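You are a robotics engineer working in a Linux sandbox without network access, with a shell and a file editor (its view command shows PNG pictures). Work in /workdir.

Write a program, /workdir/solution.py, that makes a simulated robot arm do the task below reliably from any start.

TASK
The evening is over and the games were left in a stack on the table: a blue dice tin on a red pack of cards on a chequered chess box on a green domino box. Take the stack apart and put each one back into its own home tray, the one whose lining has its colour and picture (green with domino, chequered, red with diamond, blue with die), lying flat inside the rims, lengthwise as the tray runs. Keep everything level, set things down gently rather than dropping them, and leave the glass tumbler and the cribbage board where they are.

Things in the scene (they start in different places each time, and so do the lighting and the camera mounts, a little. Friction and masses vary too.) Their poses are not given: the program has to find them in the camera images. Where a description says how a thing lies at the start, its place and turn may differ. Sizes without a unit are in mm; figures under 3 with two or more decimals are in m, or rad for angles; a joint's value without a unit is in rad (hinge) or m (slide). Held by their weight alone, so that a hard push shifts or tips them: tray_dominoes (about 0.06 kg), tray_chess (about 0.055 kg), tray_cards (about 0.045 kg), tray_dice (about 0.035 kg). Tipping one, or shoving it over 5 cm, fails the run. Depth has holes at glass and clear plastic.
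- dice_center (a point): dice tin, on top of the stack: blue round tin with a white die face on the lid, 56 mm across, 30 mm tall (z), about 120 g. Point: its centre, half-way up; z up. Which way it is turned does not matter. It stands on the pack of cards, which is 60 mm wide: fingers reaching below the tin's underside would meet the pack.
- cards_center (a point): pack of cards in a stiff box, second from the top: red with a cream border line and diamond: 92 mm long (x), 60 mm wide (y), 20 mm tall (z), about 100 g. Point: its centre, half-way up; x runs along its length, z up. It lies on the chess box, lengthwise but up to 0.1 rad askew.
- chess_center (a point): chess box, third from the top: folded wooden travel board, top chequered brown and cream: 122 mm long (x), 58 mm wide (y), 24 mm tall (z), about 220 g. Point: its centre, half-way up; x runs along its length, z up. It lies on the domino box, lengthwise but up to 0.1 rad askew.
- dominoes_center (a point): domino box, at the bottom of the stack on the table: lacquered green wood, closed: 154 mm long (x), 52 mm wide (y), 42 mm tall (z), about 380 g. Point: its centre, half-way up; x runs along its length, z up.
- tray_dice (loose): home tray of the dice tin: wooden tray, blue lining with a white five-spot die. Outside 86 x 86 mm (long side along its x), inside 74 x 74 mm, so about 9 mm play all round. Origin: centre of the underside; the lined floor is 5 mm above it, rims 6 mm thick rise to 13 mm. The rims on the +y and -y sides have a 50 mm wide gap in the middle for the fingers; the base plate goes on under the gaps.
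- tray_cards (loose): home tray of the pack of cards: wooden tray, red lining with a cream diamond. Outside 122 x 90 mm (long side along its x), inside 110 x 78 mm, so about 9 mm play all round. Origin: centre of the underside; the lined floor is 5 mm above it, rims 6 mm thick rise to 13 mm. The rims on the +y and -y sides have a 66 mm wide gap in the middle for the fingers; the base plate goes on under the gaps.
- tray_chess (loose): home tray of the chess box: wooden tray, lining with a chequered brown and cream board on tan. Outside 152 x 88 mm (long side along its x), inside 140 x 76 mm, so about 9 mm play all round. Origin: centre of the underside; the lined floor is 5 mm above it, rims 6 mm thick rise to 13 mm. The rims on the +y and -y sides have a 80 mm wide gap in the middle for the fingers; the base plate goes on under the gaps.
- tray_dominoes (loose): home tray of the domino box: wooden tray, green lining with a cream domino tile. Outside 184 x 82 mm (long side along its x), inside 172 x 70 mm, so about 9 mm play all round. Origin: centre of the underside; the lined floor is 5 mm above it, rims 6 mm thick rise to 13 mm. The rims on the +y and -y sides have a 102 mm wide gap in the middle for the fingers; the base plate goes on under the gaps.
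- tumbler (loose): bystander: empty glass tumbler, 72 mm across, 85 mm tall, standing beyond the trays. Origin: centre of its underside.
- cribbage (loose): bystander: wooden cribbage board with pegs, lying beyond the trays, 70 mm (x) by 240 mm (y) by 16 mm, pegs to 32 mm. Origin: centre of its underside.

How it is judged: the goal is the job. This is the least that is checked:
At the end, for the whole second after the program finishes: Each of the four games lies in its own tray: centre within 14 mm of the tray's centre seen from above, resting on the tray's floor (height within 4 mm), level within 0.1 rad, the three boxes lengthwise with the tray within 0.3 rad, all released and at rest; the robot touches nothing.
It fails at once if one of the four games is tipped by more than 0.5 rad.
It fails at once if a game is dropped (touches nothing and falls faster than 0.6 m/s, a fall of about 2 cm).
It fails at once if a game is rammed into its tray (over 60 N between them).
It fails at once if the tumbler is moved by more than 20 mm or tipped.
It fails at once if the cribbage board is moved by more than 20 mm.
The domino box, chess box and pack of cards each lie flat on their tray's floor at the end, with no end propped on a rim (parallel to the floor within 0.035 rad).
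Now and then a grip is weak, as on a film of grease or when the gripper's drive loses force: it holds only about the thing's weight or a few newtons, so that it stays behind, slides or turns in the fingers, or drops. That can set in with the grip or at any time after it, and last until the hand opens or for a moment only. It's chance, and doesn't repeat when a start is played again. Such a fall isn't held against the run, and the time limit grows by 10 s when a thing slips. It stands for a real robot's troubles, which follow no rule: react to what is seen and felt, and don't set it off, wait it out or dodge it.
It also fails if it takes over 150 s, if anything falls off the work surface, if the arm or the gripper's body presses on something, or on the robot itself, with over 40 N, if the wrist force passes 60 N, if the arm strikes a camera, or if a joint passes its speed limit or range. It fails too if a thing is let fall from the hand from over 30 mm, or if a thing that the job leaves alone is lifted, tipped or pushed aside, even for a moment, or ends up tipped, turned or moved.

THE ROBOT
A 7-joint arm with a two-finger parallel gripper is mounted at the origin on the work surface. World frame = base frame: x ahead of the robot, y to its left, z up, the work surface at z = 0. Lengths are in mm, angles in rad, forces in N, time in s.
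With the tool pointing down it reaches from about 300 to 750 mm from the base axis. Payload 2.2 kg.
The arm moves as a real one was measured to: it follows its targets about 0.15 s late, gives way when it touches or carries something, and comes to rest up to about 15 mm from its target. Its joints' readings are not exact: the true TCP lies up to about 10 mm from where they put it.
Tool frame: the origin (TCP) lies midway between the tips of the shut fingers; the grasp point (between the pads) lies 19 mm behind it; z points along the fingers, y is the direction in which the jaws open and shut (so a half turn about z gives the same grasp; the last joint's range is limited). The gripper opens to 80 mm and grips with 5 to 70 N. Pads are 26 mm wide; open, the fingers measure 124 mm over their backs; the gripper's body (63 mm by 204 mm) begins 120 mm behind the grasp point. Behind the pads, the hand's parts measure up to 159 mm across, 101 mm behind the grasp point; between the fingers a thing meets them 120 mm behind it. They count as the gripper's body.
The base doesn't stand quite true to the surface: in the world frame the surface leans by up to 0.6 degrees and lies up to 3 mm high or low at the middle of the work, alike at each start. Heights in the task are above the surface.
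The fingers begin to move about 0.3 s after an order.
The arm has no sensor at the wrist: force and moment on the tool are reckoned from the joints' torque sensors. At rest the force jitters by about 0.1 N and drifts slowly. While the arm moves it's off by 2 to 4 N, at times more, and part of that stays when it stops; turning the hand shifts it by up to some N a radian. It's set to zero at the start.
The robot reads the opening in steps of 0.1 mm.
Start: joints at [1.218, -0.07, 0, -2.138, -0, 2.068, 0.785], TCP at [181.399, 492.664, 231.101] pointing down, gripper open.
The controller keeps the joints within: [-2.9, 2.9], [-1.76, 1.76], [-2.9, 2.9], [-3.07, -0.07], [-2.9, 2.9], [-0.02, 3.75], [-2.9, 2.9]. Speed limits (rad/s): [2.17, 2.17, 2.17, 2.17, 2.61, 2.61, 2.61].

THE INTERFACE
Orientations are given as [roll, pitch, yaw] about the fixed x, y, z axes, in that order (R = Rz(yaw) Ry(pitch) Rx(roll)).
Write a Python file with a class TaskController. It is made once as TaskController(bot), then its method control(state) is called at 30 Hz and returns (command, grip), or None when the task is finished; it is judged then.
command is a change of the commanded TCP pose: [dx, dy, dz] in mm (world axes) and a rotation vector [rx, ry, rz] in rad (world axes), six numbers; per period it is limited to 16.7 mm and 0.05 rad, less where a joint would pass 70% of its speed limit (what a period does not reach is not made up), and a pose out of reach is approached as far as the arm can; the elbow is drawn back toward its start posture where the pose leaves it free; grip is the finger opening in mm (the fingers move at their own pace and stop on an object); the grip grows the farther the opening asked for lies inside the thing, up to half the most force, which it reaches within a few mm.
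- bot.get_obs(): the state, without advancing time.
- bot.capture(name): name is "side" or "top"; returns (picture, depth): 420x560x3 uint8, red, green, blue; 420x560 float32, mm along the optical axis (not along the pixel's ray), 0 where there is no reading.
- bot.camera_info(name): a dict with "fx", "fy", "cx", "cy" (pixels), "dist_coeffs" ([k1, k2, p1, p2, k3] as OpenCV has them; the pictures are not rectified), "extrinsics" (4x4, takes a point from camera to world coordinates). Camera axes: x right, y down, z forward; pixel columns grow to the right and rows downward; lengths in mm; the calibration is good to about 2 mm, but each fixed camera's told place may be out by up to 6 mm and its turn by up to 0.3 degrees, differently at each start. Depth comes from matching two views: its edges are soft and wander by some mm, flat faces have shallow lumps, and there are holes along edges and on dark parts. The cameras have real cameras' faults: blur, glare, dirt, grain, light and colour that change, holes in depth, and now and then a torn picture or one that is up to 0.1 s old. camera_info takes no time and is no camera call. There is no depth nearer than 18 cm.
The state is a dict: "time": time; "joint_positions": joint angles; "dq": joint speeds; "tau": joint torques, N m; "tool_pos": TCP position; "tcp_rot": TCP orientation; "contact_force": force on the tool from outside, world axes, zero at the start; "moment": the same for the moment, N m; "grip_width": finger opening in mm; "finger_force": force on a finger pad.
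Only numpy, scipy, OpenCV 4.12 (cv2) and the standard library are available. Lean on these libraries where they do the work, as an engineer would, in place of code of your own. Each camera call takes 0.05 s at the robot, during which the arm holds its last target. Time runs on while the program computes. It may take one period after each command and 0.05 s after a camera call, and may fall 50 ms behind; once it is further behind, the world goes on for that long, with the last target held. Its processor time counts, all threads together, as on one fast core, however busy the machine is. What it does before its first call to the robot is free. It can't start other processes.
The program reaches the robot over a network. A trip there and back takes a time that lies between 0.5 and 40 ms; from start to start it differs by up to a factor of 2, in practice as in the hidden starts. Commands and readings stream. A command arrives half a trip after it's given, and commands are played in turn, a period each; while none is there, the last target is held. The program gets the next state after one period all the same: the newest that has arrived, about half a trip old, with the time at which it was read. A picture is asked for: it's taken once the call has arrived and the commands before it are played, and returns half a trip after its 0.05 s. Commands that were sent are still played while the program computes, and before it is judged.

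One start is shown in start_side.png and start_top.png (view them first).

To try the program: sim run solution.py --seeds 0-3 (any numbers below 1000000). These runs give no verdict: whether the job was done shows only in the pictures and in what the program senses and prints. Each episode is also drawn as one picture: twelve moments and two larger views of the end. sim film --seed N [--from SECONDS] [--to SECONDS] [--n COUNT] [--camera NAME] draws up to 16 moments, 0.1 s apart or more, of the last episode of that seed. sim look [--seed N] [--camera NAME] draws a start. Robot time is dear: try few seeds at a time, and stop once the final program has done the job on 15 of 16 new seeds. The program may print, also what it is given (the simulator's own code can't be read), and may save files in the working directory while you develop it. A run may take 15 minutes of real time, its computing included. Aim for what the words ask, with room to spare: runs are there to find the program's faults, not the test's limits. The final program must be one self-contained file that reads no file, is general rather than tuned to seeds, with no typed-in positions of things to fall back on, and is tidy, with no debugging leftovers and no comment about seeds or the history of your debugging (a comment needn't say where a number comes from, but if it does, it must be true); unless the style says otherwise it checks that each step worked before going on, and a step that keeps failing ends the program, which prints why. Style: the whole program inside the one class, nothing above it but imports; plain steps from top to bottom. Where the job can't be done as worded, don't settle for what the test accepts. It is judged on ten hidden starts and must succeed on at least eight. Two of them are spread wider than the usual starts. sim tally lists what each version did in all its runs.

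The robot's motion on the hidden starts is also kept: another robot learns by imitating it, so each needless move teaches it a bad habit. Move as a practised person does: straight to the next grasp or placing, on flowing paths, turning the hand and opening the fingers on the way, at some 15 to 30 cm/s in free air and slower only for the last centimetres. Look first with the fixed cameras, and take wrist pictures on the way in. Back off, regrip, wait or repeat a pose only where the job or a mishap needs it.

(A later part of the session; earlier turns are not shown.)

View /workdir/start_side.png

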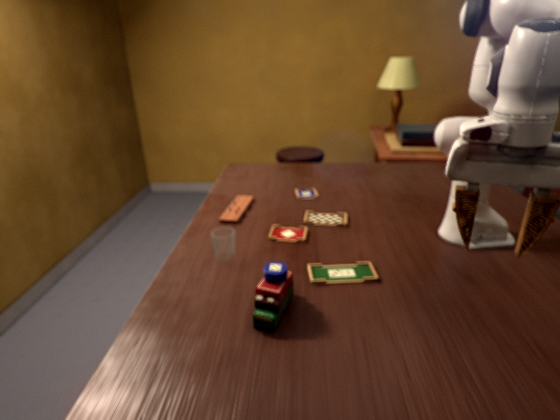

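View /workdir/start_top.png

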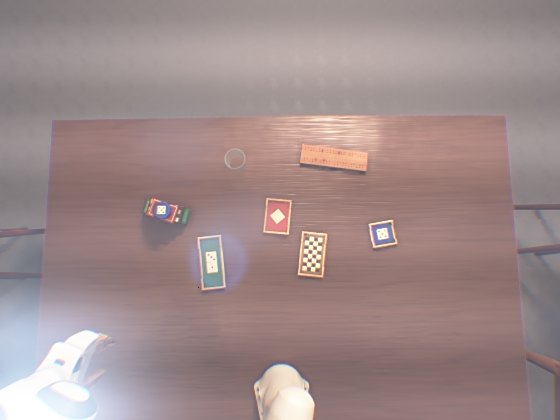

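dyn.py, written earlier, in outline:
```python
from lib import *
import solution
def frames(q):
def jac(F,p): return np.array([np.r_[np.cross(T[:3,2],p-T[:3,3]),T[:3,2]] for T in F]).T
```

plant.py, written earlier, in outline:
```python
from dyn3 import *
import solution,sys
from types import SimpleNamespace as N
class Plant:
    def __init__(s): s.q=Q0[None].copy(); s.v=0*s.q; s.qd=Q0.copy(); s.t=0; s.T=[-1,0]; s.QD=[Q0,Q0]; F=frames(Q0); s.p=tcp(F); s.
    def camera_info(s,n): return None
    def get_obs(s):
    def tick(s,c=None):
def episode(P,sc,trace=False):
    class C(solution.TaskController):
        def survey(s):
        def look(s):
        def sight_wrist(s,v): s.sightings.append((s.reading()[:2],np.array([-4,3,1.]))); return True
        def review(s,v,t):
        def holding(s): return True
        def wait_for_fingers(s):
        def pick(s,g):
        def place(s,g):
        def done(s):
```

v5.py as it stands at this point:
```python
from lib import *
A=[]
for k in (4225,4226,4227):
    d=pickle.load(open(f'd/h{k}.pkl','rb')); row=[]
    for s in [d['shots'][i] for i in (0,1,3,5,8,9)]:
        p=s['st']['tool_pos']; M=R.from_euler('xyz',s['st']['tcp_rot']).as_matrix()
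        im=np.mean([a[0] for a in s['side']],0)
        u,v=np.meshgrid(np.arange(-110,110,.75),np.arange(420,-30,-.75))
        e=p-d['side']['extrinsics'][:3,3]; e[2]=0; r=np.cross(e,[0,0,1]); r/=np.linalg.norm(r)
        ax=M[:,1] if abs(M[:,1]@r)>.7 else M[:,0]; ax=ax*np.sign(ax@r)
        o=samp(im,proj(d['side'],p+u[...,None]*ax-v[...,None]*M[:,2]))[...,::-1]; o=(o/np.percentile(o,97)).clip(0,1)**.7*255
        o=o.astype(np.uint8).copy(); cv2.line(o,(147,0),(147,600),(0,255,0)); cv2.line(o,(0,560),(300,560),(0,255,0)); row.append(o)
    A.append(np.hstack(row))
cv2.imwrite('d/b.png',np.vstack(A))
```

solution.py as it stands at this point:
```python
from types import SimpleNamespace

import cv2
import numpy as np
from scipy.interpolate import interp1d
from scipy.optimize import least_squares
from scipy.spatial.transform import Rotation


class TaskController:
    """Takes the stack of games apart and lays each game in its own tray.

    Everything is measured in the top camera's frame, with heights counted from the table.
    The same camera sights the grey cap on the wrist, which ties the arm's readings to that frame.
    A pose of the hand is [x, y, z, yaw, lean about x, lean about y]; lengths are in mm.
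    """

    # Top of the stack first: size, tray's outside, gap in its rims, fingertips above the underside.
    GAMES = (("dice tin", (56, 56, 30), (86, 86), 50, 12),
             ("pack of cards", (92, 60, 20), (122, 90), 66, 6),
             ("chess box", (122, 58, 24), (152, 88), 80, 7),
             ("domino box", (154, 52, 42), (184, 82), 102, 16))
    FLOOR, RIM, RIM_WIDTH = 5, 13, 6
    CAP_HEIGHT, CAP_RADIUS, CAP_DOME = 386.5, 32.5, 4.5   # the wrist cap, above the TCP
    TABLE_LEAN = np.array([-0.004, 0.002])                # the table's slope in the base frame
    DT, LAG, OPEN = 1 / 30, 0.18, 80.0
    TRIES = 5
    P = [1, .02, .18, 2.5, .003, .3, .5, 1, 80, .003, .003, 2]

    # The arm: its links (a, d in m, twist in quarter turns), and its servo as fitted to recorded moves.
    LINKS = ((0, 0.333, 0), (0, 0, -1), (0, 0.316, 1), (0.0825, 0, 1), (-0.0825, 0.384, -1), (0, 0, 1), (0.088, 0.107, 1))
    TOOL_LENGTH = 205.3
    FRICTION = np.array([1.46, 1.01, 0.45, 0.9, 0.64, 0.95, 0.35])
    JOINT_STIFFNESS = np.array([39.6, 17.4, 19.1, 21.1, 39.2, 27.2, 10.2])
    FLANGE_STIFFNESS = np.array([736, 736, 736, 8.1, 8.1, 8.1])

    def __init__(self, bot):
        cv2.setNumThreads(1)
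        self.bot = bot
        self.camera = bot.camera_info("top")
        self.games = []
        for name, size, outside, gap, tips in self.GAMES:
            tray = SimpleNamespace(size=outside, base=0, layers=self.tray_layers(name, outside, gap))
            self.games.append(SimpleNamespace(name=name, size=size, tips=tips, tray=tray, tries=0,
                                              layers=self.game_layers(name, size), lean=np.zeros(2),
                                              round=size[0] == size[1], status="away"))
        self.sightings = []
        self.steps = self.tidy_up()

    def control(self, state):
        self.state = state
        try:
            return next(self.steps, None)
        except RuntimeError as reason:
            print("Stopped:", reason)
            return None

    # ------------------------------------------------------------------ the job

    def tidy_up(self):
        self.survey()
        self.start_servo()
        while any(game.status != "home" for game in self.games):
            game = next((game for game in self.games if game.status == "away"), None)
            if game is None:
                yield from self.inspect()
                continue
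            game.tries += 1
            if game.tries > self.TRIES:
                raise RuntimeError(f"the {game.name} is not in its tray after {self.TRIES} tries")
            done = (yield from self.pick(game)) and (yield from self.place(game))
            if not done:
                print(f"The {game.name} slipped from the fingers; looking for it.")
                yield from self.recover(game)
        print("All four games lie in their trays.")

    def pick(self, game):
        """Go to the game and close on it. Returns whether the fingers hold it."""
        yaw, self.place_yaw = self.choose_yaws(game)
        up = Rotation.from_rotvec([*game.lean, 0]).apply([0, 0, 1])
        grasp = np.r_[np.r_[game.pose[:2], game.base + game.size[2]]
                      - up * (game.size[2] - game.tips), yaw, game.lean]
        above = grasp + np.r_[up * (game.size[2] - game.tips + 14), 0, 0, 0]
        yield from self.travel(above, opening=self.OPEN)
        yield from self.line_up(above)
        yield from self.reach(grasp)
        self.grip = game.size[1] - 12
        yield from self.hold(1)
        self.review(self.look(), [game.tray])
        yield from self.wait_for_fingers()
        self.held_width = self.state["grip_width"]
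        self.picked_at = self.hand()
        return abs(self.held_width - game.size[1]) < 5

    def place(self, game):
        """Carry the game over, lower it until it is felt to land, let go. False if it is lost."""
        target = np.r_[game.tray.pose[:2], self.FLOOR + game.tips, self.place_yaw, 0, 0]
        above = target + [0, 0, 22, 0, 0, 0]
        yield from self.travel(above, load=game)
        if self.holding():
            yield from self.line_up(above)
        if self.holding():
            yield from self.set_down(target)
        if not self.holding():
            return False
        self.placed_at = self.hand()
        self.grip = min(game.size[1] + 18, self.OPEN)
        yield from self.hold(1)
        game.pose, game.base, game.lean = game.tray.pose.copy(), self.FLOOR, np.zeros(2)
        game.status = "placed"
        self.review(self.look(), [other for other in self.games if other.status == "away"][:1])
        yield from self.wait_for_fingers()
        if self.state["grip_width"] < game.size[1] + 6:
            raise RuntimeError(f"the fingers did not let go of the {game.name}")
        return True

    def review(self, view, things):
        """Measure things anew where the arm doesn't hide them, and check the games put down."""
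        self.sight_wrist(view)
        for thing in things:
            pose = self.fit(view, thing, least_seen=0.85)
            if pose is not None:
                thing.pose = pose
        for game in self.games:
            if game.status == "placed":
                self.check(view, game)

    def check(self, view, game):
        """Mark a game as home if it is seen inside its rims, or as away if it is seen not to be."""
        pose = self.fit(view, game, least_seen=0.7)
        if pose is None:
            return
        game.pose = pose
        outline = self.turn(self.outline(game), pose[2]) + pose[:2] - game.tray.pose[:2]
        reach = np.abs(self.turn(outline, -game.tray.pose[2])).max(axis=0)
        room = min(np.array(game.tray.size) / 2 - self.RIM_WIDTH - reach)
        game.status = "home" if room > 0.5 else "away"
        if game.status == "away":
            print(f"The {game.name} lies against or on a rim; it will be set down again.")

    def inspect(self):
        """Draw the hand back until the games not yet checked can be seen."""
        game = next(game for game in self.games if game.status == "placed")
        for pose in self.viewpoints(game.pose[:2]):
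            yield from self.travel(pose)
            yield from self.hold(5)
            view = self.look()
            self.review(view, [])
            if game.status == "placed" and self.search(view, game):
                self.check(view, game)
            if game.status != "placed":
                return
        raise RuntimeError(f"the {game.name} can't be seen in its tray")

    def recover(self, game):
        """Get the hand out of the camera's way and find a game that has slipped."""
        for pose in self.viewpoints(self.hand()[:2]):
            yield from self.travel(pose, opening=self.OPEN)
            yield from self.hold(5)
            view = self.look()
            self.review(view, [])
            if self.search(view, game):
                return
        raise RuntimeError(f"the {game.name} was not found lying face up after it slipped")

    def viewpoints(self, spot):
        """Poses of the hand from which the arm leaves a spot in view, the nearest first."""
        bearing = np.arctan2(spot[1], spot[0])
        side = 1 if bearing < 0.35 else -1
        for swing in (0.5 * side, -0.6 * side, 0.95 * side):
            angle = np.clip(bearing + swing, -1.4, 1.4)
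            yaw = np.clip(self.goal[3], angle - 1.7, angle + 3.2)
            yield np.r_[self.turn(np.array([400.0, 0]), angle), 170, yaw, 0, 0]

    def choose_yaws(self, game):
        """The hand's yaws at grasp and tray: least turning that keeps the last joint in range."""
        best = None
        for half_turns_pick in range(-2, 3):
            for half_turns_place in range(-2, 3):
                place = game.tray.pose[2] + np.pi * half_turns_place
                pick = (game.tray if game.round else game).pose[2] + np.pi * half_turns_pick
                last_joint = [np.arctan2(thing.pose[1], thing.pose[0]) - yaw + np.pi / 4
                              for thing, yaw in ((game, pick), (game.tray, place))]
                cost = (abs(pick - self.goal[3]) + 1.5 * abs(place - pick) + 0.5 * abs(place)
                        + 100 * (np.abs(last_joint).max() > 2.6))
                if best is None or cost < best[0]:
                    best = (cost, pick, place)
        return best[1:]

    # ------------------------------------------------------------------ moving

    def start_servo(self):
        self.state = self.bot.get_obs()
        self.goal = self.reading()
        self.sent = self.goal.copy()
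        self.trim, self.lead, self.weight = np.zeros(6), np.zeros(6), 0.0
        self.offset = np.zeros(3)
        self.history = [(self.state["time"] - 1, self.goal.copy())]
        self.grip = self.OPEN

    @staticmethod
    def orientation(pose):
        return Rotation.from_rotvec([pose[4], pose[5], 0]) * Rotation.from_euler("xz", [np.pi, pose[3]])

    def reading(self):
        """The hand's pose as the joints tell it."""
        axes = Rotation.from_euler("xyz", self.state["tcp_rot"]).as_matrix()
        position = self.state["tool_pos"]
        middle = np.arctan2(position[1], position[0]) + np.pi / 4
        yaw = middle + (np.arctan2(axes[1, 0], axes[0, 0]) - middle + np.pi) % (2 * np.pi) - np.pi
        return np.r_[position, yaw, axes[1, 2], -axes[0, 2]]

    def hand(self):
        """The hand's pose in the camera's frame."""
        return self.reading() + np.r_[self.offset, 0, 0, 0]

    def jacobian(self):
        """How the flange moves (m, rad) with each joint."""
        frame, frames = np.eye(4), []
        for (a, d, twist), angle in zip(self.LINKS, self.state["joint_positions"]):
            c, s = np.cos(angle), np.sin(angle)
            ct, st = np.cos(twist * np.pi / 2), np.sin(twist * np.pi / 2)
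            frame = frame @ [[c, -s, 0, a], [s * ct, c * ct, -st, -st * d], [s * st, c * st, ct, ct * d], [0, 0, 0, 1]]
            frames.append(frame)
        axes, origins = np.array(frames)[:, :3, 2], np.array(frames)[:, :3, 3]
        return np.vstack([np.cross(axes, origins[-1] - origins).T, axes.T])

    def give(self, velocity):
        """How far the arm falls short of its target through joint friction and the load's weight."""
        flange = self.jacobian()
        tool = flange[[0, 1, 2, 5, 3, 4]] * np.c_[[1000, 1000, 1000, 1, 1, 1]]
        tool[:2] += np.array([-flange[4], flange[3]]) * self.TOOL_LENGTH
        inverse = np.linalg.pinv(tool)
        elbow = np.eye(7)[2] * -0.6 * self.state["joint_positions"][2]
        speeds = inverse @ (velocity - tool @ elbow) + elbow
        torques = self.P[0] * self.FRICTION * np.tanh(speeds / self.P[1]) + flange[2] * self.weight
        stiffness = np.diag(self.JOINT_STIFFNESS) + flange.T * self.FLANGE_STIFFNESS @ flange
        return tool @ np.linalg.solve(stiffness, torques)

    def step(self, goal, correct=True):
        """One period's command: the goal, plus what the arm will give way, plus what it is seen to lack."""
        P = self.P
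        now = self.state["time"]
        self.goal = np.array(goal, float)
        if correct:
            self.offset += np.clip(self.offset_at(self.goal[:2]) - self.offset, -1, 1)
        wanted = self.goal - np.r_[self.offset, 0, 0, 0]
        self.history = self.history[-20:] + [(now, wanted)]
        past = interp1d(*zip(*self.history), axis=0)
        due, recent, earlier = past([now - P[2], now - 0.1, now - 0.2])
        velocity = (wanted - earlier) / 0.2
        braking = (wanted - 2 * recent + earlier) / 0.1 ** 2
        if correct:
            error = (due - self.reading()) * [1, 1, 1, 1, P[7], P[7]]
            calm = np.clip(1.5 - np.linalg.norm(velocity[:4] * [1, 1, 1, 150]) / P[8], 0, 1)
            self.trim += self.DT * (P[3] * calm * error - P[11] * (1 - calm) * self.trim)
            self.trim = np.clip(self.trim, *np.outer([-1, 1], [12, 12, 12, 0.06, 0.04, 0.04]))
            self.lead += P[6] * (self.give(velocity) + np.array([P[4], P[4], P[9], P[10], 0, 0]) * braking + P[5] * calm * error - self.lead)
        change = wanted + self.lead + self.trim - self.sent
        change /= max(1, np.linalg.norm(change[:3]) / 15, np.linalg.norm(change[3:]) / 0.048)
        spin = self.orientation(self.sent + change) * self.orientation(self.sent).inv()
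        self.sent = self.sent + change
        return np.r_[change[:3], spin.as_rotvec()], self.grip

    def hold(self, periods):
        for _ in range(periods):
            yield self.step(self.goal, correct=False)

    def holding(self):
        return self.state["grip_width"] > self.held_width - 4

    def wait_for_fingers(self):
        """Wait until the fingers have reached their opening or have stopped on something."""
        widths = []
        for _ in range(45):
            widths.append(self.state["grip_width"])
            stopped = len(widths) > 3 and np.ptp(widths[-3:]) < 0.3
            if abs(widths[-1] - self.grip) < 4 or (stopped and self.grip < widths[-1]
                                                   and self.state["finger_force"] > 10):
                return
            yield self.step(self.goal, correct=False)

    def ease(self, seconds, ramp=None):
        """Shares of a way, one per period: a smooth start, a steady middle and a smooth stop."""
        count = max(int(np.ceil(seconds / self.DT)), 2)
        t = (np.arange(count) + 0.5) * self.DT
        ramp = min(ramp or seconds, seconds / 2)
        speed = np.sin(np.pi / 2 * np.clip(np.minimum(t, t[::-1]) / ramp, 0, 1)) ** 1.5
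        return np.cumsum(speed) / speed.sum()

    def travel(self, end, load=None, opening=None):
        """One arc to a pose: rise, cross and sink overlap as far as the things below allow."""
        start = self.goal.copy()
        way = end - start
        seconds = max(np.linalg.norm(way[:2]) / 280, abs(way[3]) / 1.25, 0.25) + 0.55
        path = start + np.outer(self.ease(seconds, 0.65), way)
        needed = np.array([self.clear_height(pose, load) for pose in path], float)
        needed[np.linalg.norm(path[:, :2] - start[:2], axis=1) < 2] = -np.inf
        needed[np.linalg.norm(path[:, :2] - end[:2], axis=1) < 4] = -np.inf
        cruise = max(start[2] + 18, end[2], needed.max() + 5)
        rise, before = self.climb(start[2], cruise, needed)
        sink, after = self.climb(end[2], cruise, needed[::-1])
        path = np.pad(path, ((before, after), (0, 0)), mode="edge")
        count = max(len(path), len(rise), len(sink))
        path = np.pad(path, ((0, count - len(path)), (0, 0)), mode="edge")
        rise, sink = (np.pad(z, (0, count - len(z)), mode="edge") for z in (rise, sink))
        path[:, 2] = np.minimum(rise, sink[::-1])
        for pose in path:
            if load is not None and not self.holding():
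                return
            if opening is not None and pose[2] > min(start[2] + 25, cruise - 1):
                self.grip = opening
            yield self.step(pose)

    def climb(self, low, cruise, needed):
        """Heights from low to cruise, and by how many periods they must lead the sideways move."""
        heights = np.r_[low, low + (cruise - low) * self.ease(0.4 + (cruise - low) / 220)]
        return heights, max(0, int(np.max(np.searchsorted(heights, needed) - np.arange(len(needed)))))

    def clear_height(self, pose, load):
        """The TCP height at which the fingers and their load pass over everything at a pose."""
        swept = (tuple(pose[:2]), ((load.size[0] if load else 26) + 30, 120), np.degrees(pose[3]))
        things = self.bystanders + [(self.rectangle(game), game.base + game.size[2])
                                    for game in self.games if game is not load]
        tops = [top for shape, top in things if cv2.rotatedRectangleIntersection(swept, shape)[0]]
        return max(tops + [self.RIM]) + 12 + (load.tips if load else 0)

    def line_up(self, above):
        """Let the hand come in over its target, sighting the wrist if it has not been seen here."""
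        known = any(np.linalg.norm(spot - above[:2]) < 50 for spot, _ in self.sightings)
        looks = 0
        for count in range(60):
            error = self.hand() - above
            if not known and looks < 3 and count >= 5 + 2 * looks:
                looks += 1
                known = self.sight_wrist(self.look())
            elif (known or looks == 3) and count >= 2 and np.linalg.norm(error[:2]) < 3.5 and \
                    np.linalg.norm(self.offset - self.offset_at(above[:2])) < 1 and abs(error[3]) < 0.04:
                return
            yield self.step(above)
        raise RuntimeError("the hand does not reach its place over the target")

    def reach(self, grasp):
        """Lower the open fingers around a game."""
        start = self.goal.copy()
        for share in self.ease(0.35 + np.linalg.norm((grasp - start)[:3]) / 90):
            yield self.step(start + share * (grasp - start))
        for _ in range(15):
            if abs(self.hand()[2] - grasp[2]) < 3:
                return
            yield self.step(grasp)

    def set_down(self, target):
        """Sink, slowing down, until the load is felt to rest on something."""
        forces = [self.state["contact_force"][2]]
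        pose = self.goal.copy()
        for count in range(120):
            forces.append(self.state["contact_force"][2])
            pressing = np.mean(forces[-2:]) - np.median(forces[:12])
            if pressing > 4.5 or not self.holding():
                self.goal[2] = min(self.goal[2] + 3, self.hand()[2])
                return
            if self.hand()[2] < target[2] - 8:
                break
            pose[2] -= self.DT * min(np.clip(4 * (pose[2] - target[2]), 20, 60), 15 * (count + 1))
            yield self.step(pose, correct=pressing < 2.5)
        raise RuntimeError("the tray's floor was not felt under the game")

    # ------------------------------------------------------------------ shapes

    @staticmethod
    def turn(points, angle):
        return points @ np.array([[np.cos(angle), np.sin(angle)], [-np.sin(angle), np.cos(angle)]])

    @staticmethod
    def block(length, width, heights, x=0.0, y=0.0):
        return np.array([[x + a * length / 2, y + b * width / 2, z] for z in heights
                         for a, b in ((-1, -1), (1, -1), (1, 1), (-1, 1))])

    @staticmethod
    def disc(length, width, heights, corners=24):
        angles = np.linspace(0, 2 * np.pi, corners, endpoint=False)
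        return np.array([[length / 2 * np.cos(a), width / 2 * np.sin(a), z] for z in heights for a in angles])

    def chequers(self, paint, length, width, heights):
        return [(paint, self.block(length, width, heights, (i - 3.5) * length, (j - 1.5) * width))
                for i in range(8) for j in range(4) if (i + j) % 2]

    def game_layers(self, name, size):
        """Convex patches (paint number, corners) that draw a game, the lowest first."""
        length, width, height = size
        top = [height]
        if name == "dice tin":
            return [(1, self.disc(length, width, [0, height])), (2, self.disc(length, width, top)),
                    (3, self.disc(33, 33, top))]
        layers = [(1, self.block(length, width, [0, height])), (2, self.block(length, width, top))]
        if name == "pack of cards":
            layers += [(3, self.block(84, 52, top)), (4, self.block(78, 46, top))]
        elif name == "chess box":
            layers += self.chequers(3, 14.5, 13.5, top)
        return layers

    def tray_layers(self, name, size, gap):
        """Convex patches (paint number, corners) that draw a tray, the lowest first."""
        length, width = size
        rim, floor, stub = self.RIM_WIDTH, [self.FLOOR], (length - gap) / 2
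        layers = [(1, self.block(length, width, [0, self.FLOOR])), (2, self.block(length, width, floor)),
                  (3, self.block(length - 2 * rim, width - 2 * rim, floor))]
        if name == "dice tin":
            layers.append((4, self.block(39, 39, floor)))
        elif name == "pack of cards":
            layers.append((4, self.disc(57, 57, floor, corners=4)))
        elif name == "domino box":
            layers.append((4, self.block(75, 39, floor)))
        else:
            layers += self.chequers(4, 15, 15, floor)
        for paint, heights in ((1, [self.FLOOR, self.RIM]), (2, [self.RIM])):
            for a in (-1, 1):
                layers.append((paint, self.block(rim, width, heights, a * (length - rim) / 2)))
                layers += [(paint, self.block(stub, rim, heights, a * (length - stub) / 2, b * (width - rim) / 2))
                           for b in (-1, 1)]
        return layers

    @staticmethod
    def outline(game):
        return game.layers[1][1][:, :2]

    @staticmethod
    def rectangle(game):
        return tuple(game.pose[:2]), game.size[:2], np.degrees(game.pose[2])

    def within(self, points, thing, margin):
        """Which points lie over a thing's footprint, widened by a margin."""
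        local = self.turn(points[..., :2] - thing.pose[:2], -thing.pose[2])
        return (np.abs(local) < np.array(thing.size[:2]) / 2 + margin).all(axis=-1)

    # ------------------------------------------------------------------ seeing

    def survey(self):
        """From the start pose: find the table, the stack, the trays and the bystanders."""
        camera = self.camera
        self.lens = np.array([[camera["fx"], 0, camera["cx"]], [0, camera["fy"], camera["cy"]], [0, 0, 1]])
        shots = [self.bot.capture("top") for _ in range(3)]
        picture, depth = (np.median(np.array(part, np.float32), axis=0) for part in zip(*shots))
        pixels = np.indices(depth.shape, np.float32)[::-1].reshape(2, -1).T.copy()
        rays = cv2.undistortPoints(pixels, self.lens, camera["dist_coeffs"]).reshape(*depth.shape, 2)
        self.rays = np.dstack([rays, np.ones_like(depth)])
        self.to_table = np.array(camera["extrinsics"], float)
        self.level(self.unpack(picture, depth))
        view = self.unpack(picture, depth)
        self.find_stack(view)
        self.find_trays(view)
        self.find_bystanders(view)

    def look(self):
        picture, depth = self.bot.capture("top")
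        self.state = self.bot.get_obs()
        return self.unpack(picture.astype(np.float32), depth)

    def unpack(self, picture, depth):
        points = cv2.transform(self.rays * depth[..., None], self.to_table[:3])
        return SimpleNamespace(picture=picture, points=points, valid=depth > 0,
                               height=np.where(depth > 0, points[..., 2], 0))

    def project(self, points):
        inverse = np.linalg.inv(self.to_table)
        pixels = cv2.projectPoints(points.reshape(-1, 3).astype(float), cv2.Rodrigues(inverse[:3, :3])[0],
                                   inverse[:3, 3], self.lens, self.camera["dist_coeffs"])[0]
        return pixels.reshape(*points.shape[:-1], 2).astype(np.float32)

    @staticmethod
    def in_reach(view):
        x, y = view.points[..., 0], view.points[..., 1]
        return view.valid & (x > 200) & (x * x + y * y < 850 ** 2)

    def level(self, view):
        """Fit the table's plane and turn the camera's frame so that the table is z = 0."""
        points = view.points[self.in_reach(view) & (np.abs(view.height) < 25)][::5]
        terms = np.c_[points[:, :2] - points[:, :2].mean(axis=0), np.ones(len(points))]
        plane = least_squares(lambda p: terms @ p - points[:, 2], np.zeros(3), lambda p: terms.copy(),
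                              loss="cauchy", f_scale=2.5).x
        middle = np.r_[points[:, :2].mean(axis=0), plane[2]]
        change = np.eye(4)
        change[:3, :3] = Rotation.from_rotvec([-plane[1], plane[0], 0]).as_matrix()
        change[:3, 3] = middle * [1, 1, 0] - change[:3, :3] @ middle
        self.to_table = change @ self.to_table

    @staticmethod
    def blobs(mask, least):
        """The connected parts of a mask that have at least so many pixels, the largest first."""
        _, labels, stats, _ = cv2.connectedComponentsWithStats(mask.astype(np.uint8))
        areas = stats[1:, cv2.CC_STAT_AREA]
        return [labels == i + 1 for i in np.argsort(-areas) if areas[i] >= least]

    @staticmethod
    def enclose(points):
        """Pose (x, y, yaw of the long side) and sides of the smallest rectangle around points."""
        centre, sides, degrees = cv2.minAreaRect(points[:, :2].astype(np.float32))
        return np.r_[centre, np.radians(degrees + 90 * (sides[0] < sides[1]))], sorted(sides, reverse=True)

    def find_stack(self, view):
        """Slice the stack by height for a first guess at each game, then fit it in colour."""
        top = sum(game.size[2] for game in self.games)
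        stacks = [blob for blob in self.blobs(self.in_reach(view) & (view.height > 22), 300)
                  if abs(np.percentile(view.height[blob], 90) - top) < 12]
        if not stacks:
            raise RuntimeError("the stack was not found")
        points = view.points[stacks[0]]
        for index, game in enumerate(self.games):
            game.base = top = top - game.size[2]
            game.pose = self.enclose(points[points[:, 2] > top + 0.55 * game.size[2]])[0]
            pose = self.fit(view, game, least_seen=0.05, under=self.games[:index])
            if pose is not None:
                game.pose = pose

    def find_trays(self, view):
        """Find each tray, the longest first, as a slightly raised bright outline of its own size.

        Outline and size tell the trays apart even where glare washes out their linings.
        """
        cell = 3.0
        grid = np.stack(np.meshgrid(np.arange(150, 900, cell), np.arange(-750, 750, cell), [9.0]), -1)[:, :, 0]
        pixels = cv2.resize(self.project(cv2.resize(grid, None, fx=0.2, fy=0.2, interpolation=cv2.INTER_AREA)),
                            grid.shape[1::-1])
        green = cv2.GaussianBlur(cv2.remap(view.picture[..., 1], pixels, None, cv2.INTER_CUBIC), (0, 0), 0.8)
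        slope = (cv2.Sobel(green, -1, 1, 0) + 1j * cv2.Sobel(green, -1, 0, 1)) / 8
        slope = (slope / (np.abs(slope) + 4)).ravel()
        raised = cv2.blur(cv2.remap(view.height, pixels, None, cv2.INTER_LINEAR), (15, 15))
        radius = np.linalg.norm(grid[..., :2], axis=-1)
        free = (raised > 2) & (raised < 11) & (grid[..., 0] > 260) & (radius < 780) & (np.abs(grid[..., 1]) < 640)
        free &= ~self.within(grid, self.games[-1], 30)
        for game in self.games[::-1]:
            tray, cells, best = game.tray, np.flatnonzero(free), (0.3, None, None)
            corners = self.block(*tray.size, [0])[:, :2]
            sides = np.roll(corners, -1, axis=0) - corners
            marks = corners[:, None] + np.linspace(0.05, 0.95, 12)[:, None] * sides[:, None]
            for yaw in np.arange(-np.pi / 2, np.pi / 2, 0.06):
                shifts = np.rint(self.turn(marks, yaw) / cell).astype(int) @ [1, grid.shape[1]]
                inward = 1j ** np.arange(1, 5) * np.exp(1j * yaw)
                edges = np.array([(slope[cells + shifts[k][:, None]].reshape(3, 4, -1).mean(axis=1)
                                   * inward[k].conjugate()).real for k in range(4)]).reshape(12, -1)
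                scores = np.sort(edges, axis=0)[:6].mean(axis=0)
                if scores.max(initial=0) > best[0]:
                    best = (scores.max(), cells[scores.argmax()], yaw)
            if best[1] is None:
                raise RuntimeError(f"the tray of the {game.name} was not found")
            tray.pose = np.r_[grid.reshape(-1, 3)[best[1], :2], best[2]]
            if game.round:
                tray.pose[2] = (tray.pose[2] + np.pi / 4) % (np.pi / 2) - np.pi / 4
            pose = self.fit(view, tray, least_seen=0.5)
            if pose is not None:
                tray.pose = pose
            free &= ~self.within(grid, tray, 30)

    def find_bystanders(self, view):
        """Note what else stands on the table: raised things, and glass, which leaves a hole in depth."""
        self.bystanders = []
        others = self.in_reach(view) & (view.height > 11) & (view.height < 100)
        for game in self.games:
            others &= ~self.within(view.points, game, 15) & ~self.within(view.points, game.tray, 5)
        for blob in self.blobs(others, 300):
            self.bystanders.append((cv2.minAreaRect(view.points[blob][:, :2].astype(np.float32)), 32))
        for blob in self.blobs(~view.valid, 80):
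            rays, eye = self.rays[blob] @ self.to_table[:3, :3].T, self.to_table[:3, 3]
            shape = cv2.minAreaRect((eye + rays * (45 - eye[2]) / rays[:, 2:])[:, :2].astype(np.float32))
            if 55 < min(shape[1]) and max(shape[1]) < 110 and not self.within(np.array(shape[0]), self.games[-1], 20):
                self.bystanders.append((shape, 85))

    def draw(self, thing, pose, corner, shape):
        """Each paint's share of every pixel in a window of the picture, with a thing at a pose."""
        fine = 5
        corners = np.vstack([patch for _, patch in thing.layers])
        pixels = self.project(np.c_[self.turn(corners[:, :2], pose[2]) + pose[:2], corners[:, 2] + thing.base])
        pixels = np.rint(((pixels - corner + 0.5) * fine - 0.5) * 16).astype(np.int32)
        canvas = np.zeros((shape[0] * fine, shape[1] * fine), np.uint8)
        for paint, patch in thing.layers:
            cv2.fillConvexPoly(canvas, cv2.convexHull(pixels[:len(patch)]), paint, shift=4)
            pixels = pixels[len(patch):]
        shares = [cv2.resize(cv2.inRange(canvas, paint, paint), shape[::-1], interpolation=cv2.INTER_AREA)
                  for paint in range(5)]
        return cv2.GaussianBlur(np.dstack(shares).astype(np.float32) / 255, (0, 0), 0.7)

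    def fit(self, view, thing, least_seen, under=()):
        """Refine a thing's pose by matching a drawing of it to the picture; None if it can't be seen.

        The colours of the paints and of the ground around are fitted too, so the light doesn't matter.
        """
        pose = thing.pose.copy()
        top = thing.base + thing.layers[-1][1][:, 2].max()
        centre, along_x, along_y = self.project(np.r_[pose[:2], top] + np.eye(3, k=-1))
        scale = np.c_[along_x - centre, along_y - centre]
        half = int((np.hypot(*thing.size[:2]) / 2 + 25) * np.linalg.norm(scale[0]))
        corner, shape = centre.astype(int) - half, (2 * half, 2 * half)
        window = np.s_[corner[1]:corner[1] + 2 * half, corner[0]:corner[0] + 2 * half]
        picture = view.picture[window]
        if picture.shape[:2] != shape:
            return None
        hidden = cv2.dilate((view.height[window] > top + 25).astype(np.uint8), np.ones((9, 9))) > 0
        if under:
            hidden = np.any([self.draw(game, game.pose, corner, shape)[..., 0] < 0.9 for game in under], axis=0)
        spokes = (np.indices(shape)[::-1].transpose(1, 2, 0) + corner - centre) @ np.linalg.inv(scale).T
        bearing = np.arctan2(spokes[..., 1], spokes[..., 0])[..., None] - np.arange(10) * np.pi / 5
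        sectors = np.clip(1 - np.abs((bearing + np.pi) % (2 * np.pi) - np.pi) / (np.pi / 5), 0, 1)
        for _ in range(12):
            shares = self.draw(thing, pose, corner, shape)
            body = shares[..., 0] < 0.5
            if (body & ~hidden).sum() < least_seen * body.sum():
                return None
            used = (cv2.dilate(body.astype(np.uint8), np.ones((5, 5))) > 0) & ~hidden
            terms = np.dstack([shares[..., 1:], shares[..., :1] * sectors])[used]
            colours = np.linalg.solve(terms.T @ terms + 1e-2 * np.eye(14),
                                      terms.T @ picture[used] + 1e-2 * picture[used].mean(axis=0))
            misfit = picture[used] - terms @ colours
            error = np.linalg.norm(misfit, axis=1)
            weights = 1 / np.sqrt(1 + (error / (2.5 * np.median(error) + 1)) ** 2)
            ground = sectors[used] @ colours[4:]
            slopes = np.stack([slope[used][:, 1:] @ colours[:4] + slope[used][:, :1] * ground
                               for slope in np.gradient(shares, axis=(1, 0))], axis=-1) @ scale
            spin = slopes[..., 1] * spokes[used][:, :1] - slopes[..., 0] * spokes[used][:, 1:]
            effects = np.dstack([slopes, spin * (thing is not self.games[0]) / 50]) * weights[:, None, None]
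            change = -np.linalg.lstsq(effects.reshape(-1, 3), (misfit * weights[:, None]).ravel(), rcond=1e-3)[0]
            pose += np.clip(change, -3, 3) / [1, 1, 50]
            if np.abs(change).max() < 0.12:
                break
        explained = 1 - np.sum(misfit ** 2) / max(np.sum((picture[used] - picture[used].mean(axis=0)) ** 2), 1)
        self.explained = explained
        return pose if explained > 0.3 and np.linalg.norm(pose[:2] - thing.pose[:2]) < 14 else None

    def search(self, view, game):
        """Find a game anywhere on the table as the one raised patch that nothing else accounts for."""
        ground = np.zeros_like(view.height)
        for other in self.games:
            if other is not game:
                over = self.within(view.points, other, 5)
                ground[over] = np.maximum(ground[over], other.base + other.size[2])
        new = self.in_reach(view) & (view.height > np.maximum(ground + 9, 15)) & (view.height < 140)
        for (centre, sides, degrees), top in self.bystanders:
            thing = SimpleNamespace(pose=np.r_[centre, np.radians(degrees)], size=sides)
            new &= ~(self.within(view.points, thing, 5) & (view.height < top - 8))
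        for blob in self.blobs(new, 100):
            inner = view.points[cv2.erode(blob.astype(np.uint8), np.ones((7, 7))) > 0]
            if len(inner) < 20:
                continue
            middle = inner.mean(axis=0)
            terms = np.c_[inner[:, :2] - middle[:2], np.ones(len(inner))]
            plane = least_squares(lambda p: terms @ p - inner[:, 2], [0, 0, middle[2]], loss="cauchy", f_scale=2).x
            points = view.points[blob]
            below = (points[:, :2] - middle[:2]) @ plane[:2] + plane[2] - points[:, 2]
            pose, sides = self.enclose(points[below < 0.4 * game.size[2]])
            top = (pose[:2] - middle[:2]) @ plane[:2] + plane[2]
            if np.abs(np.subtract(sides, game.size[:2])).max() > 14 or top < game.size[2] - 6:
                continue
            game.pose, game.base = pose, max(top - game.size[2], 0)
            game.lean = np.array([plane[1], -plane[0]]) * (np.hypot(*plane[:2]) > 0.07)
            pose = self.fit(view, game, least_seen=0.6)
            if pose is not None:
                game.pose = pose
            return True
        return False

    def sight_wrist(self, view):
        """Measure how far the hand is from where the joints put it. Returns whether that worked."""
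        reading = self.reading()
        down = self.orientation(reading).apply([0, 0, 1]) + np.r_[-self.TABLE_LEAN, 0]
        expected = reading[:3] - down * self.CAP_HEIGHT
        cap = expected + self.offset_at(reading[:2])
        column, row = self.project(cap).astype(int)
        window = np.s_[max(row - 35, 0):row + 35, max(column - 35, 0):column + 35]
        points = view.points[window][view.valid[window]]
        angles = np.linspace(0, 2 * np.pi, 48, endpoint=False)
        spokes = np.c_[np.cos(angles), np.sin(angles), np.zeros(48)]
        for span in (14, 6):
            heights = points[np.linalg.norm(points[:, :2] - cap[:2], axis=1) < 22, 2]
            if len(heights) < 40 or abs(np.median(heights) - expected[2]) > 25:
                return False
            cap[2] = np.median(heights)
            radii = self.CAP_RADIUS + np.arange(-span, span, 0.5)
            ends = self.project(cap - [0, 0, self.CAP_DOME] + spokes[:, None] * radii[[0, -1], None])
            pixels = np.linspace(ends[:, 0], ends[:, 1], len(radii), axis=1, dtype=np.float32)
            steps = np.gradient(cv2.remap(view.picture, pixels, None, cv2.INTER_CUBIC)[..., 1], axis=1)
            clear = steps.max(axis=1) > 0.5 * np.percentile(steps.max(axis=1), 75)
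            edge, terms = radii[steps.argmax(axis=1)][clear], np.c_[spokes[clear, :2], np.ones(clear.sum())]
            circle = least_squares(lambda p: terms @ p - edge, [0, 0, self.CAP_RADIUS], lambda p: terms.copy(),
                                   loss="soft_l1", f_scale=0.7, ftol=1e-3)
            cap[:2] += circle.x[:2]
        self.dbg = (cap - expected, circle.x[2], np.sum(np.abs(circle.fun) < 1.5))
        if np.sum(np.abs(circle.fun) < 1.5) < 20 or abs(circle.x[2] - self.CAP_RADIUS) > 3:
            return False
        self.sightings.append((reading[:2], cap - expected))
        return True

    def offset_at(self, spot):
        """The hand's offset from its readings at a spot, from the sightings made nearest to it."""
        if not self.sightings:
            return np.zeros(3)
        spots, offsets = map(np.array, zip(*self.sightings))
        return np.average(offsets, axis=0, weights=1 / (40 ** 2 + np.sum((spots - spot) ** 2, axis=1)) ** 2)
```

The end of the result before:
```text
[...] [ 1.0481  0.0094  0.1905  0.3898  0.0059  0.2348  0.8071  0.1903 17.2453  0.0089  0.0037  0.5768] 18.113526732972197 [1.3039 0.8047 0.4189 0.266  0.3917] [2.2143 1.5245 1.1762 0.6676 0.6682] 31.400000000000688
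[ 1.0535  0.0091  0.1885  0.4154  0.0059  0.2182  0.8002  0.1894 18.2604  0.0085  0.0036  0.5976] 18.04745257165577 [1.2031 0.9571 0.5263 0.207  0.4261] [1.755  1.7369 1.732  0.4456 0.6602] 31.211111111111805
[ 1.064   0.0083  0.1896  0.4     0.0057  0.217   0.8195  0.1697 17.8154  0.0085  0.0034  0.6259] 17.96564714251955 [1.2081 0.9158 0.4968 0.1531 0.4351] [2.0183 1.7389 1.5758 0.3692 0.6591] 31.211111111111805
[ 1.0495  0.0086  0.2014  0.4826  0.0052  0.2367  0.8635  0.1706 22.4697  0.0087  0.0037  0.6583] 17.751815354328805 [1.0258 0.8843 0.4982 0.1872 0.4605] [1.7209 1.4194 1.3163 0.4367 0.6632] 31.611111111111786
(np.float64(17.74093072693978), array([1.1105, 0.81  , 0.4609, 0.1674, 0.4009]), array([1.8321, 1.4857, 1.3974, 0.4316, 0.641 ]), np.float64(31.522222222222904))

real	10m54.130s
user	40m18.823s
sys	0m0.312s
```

```bash
cd /workdir; python3 - <<'E'
s=open('solution.py').read()
s=s.replace("    P = [1, .02, .18, 2.5, .003, .3, .5, 1, 80, .003, .003, 2]\n","").replace("        P = self.P\n","")
s=s.replace("self.P[0] * self.FRICTION * np.tanh(speeds / self.P[1])","self.FRICTION * np.tanh(speeds / 0.011)")
s=s.replace("now - P[2]","now - self.LAG").replace("1 / 30, 0.18,","1 / 30, 0.19,").replace("P[7], P[7]","0.35, 0.35").replace("/ P[8]","/ 70").replace("(P[3] * calm * error - P[11] * (1 - calm)","(0.8 * calm * error - (1 - calm)")
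s=s.replace("self.lead += P[6] * (self.give(velocity) + np.array([P[4], P[4], P[9], P[10], 0, 0]) * braking + P[5] * calm * error - self.lead)","self.lead += 0.8 * (self.give(velocity) + self.INERTIA * acceleration + 0.3 * calm * error - self.lead)").replace("braking =","acceleration =")
s=s.replace("    JOINT_STIFFNESS =","    INERTIA = np.array([0.005, 0.005, 0.008, 0.004, 0, 0])    # over stiffness, in s^2\n    JOINT_STIFFNESS =")
open('solution.py','w').write(s)
E
cat > v7.py <<'E'
from dyn import *
rows=[]
for k in (4225,4226,4227):
    d=pickle.load(open(f'd/h{k}.pkl','rb'))
    for s in d['shots'][1:]:
        st=s['st']; p=st['tool_pos']; M=R.from_euler('xyz',st['tcp_rot']).as_matrix(); F=frames(st['joint_positions']); ox=F[5][:3,0]; B=np.c_[ox,np.cross(-M[:,2],ox),-M[:,2]]
        im,dp=s['top'][1]; P=cloud(d['top'],dp); c=p+B[:,2]*388
        T=(P-c)@B; m=(np.hypot(T[...,0]-3,T[...,1])<22)&(T[...,2]>-50)&(dp>0); pl=np.linalg.lstsq(np.c_[T[m][:,:2],np.ones(m.sum())],T[m][:,2],rcond=None)[0]
        rows.append((k,d,im,P,dp,c,B,p,pl))
print(np.mean([r[-1] for r in rows],0),np.std([r[-1] for r in rows],0))
a=np.linspace(0,2*np.pi,48,endpoint=False); rr=np.arange(22,44,.25)
for slope,dome,ry in [(0,4.5,1),(.2,4.5,1),(.27,4.5,1),(.27,2.5,1),(.27,6.5,1),(.33,4.5,1),(.27,4.5,1.03),(.27,4.5,.97)]:
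    O=[]
    for k,d,im,P,dp,c0,B,p,pl in rows:
        U=np.c_[np.cos(a),np.sin(a)*ry,-slope*np.cos(a)]@B.T; c=c0.copy()
        for it in range(3):
            T=(P-c)@B; m=(np.hypot(T[...,0],T[...,1])<22)&(T[...,2]>-50)&(dp>0); c[2]+=np.median(T[m][:,2]+slope*T[m][:,0])
            gr=np.gradient(samp(im[...,1],proj(d['top'],c-[0,0,dome]+U[:,None]*rr[None,:,None])),axis=1); r=rr[gr.argmax(1)]; ok=gr.max(1)>.5*np.percentile(gr.max(1),75)
            f=least_squares(lambda x:(U[:,:2]@x[:2]+x[2]-r)[ok],[0,0,33],loss='cauchy'); c[:2]+=f.x[:2]
        O.append(np.r_[c-c0,f.x[2],np.median(abs(f.fun)),p[:2]])
    O=np.array(O).reshape(3,9,-1); print(slope,dome,ry,'res',O[...,4].mean().round(2),'r',O[...,3].mean().round(1),O[...,3].std().round(2),'sd',O[...,:3].std(1).mean(0))
    if (slope,dome,ry)==(.27,4.5,1): print(O)
d=pickle.load(open('d/r17206.pkl','rb'))
for st,ph,g,h,tr,gr in d['log']:
    if 11.3<st['time']<12.3: print(st['contact_force'],st['moment'],st['finger_force'])
E
OMP_NUM_THREADS=1 python3 v7.py; OMP_NUM_THREADS=1 python3 -c "
from plant import *
print(cost([0]))"
```

```text
[-0.19  0.02 -0.94] [0.03 0.03 3.37]
0 4.5 1 res 0.7 r 32.6 0.74 sd [0.62 1.   0.84]
0.2 4.5 1 res 0.39 r 33.1 0.31 sd [0.41 0.82 0.76]
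0.27 4.5 1 res 0.4 r 33.3 0.3 sd [0.44 0.83 0.78]
[[[   7.66    3.45   -3.02   33.34    0.6   476.88  326.64]
  [   7.07    1.95   -3.26   33.72    0.29  556.83  147.75]
  [   6.85    1.1    -2.62   33.29    0.48  447.33    0.5 ]
  [   7.08    0.36   -3.35   33.55    0.46  604.19  -52.94]
  [   5.64   -0.05   -2.85   33.3     0.39  448.31 -198.3 ]
  [   5.11   -0.96   -3.99   33.61    0.31  520.43 -382.27]
  [   5.79   -0.39   -2.77   33.44    0.36  398.36 -152.18]
  [   8.08    0.77   -3.27   33.98    0.42  556.1    52.32]
  [   6.84    2.87   -2.1    33.34    0.39  418.52  296.73]]

 [[  -1.65    7.85   -3.37   32.91    0.53  476.9   326.62]
  [  -1.34    6.94   -3.04   32.87    0.38  556.83  147.69]
  [  -1.31    6.6    -3.03   32.77    0.5   447.31    0.51]
  [  -1.28    6.39   -4.1    33.      0.43  604.19  -52.96]
  [  -1.49    6.01   -4.91   32.93    0.33  448.3  -198.31]
  [  -1.4     5.32   -7.3    33.12    0.38  520.42 -382.3 ]
  [  -1.22    5.16   -4.08   32.95    0.36  398.34 -152.2 ]
  [  -1.41    6.58   -4.03   32.93    0.4   556.09   52.3 ]
  [  -1.99    7.35   -2.86   32.97    0.64  418.5   296.73]]

 [[   6.31    1.1     2.13   33.62    0.35  476.88  326.61]
  [   6.43    1.17    1.49   33.48    0.38  556.83  147.69]
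  [   6.24    1.13    2.82   33.48    0.25  447.32    0.5 ]
  [   5.99    0.62    2.35   33.41    0.32  604.2   -52.98]
  [   6.16    1.05    3.17   33.46    0.31  448.31 -198.33]
  [   5.87    0.7     1.62   33.42    0.34  520.45 -382.29]
  [   6.28    0.43    2.68   33.46    0.37  398.34 -152.22]
  [   6.19    0.72    2.43   33.43    0.3   556.12   52.28]
  [   6.04    1.21    1.83   33.5     0.39  418.51  296.73]]]
0.27 2.5 1 res 0.38 r 33.2 0.3 sd [0.43 0.56 0.77]
0.27 6.5 1 res 0.37 r 33.4 0.29 sd [0.53 1.46 0.8 ]
0.33 4.5 1 res 0.44 r 33.5 0.35 sd [0.47 0.84 0.8 ]
0.27 4.5 1.03 res 0.44 r 32.7 0.24 sd [0.42 0.81 0.79]
0.27 4.5 0.97 res 0.44 r 33.9 0.3 sd [0.46 0.82 0.78]
[-4.17  3.92 -0.47] [ 0.2   0.06 -0.38] 0.0
[-4.02  4.09 -0.61] [ 0.22  0.04 -0.36] 0.0
[-3.55  4.45 -0.03] [ 0.19  0.03 -0.33] 0.0
[-3.77  4.13  0.09] [ 0.19  0.03 -0.34] 0.0
[-3.73  3.98  0.31] [ 0.19  0.03 -0.34] 0.0
[-3.57  3.87  0.57] [ 0.18  0.02 -0.33] 0.0
[-3.21  4.02  0.83] [ 0.19 -0.03 -0.32] 0.0
[-3.37  4.44  1.02] [ 0.18 -0.02 -0.32] 0.0
[-3.09  4.63  0.76] [ 0.2  -0.02 -0.31] 0.0
[-4.3   4.21  0.45] [ 0.21  0.01 -0.39] 0.0
[-3.77  3.83  0.67] [ 0.18 -0.   -0.34] 0.0
[-5.02  3.5   1.95] [ 0.23 -0.06 -0.4 ] 1.5921177091695426
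[-5.44  3.82 14.57] [ 0.37 -0.39 -0.41] 8.904457170283422
[-4.35  4.68  7.48] [ 0.32 -0.12 -0.41] 3.7061298028311285
[-4.5   4.45  6.49] [ 0.41 -0.16 -0.43] 3.178148407896515
[-5.19  4.3  11.12] [ 0.53 -0.35 -0.44] 6.380445823160699
[-4.3   3.47 11.87] [ 0.33 -0.57 -0.46] 6.105019133319729
[-3.66  3.79 10.63] [ 0.38 -0.59 -0.42] 5.507321767508984
[-3.71  4.04 11.55] [ 0.49 -0.67 -0.42] 6.131942602805793
[-3.24  3.68 11.94] [ 0.41 -0.8  -0.42] 6.2179119838401675
[-3.06  3.58 12.22] [ 0.36 -0.88 -0.44] 6.202973029576242
[-2.35  3.45 12.47] [ 0.41 -1.01 -0.41] 6.4229171546321595
[-2.26  3.4  13.41] [ 0.37 -1.16 -0.44] 6.619886150001548
[-1.74  3.52 13.86] [ 0.36 -1.35 -0.46] 6.830890694400296
[-0.92  3.86 14.05] [ 0.39 -1.56 -0.44] 7.047902980120853
[-0.19  3.79 14.18] [ 0.4  -1.81 -0.44] 7.247041376667767
[-3.31  3.92  3.32] [ 0.21 -0.03 -0.4 ] 0.0
[-3.83  5.15  2.22] [ 0.22  0.02 -0.4 ] 0.0
[-4.15  4.    1.17] [ 0.09  0.03 -0.37] 0.0
(np.float64(19.20662047331608), array([1.53, 0.73, 0.5 , 0.28, 0.31]), array([4.2 , 1.43, 1.35, 0.55, 0.6 ]), np.float64(32.22222222222286))
```

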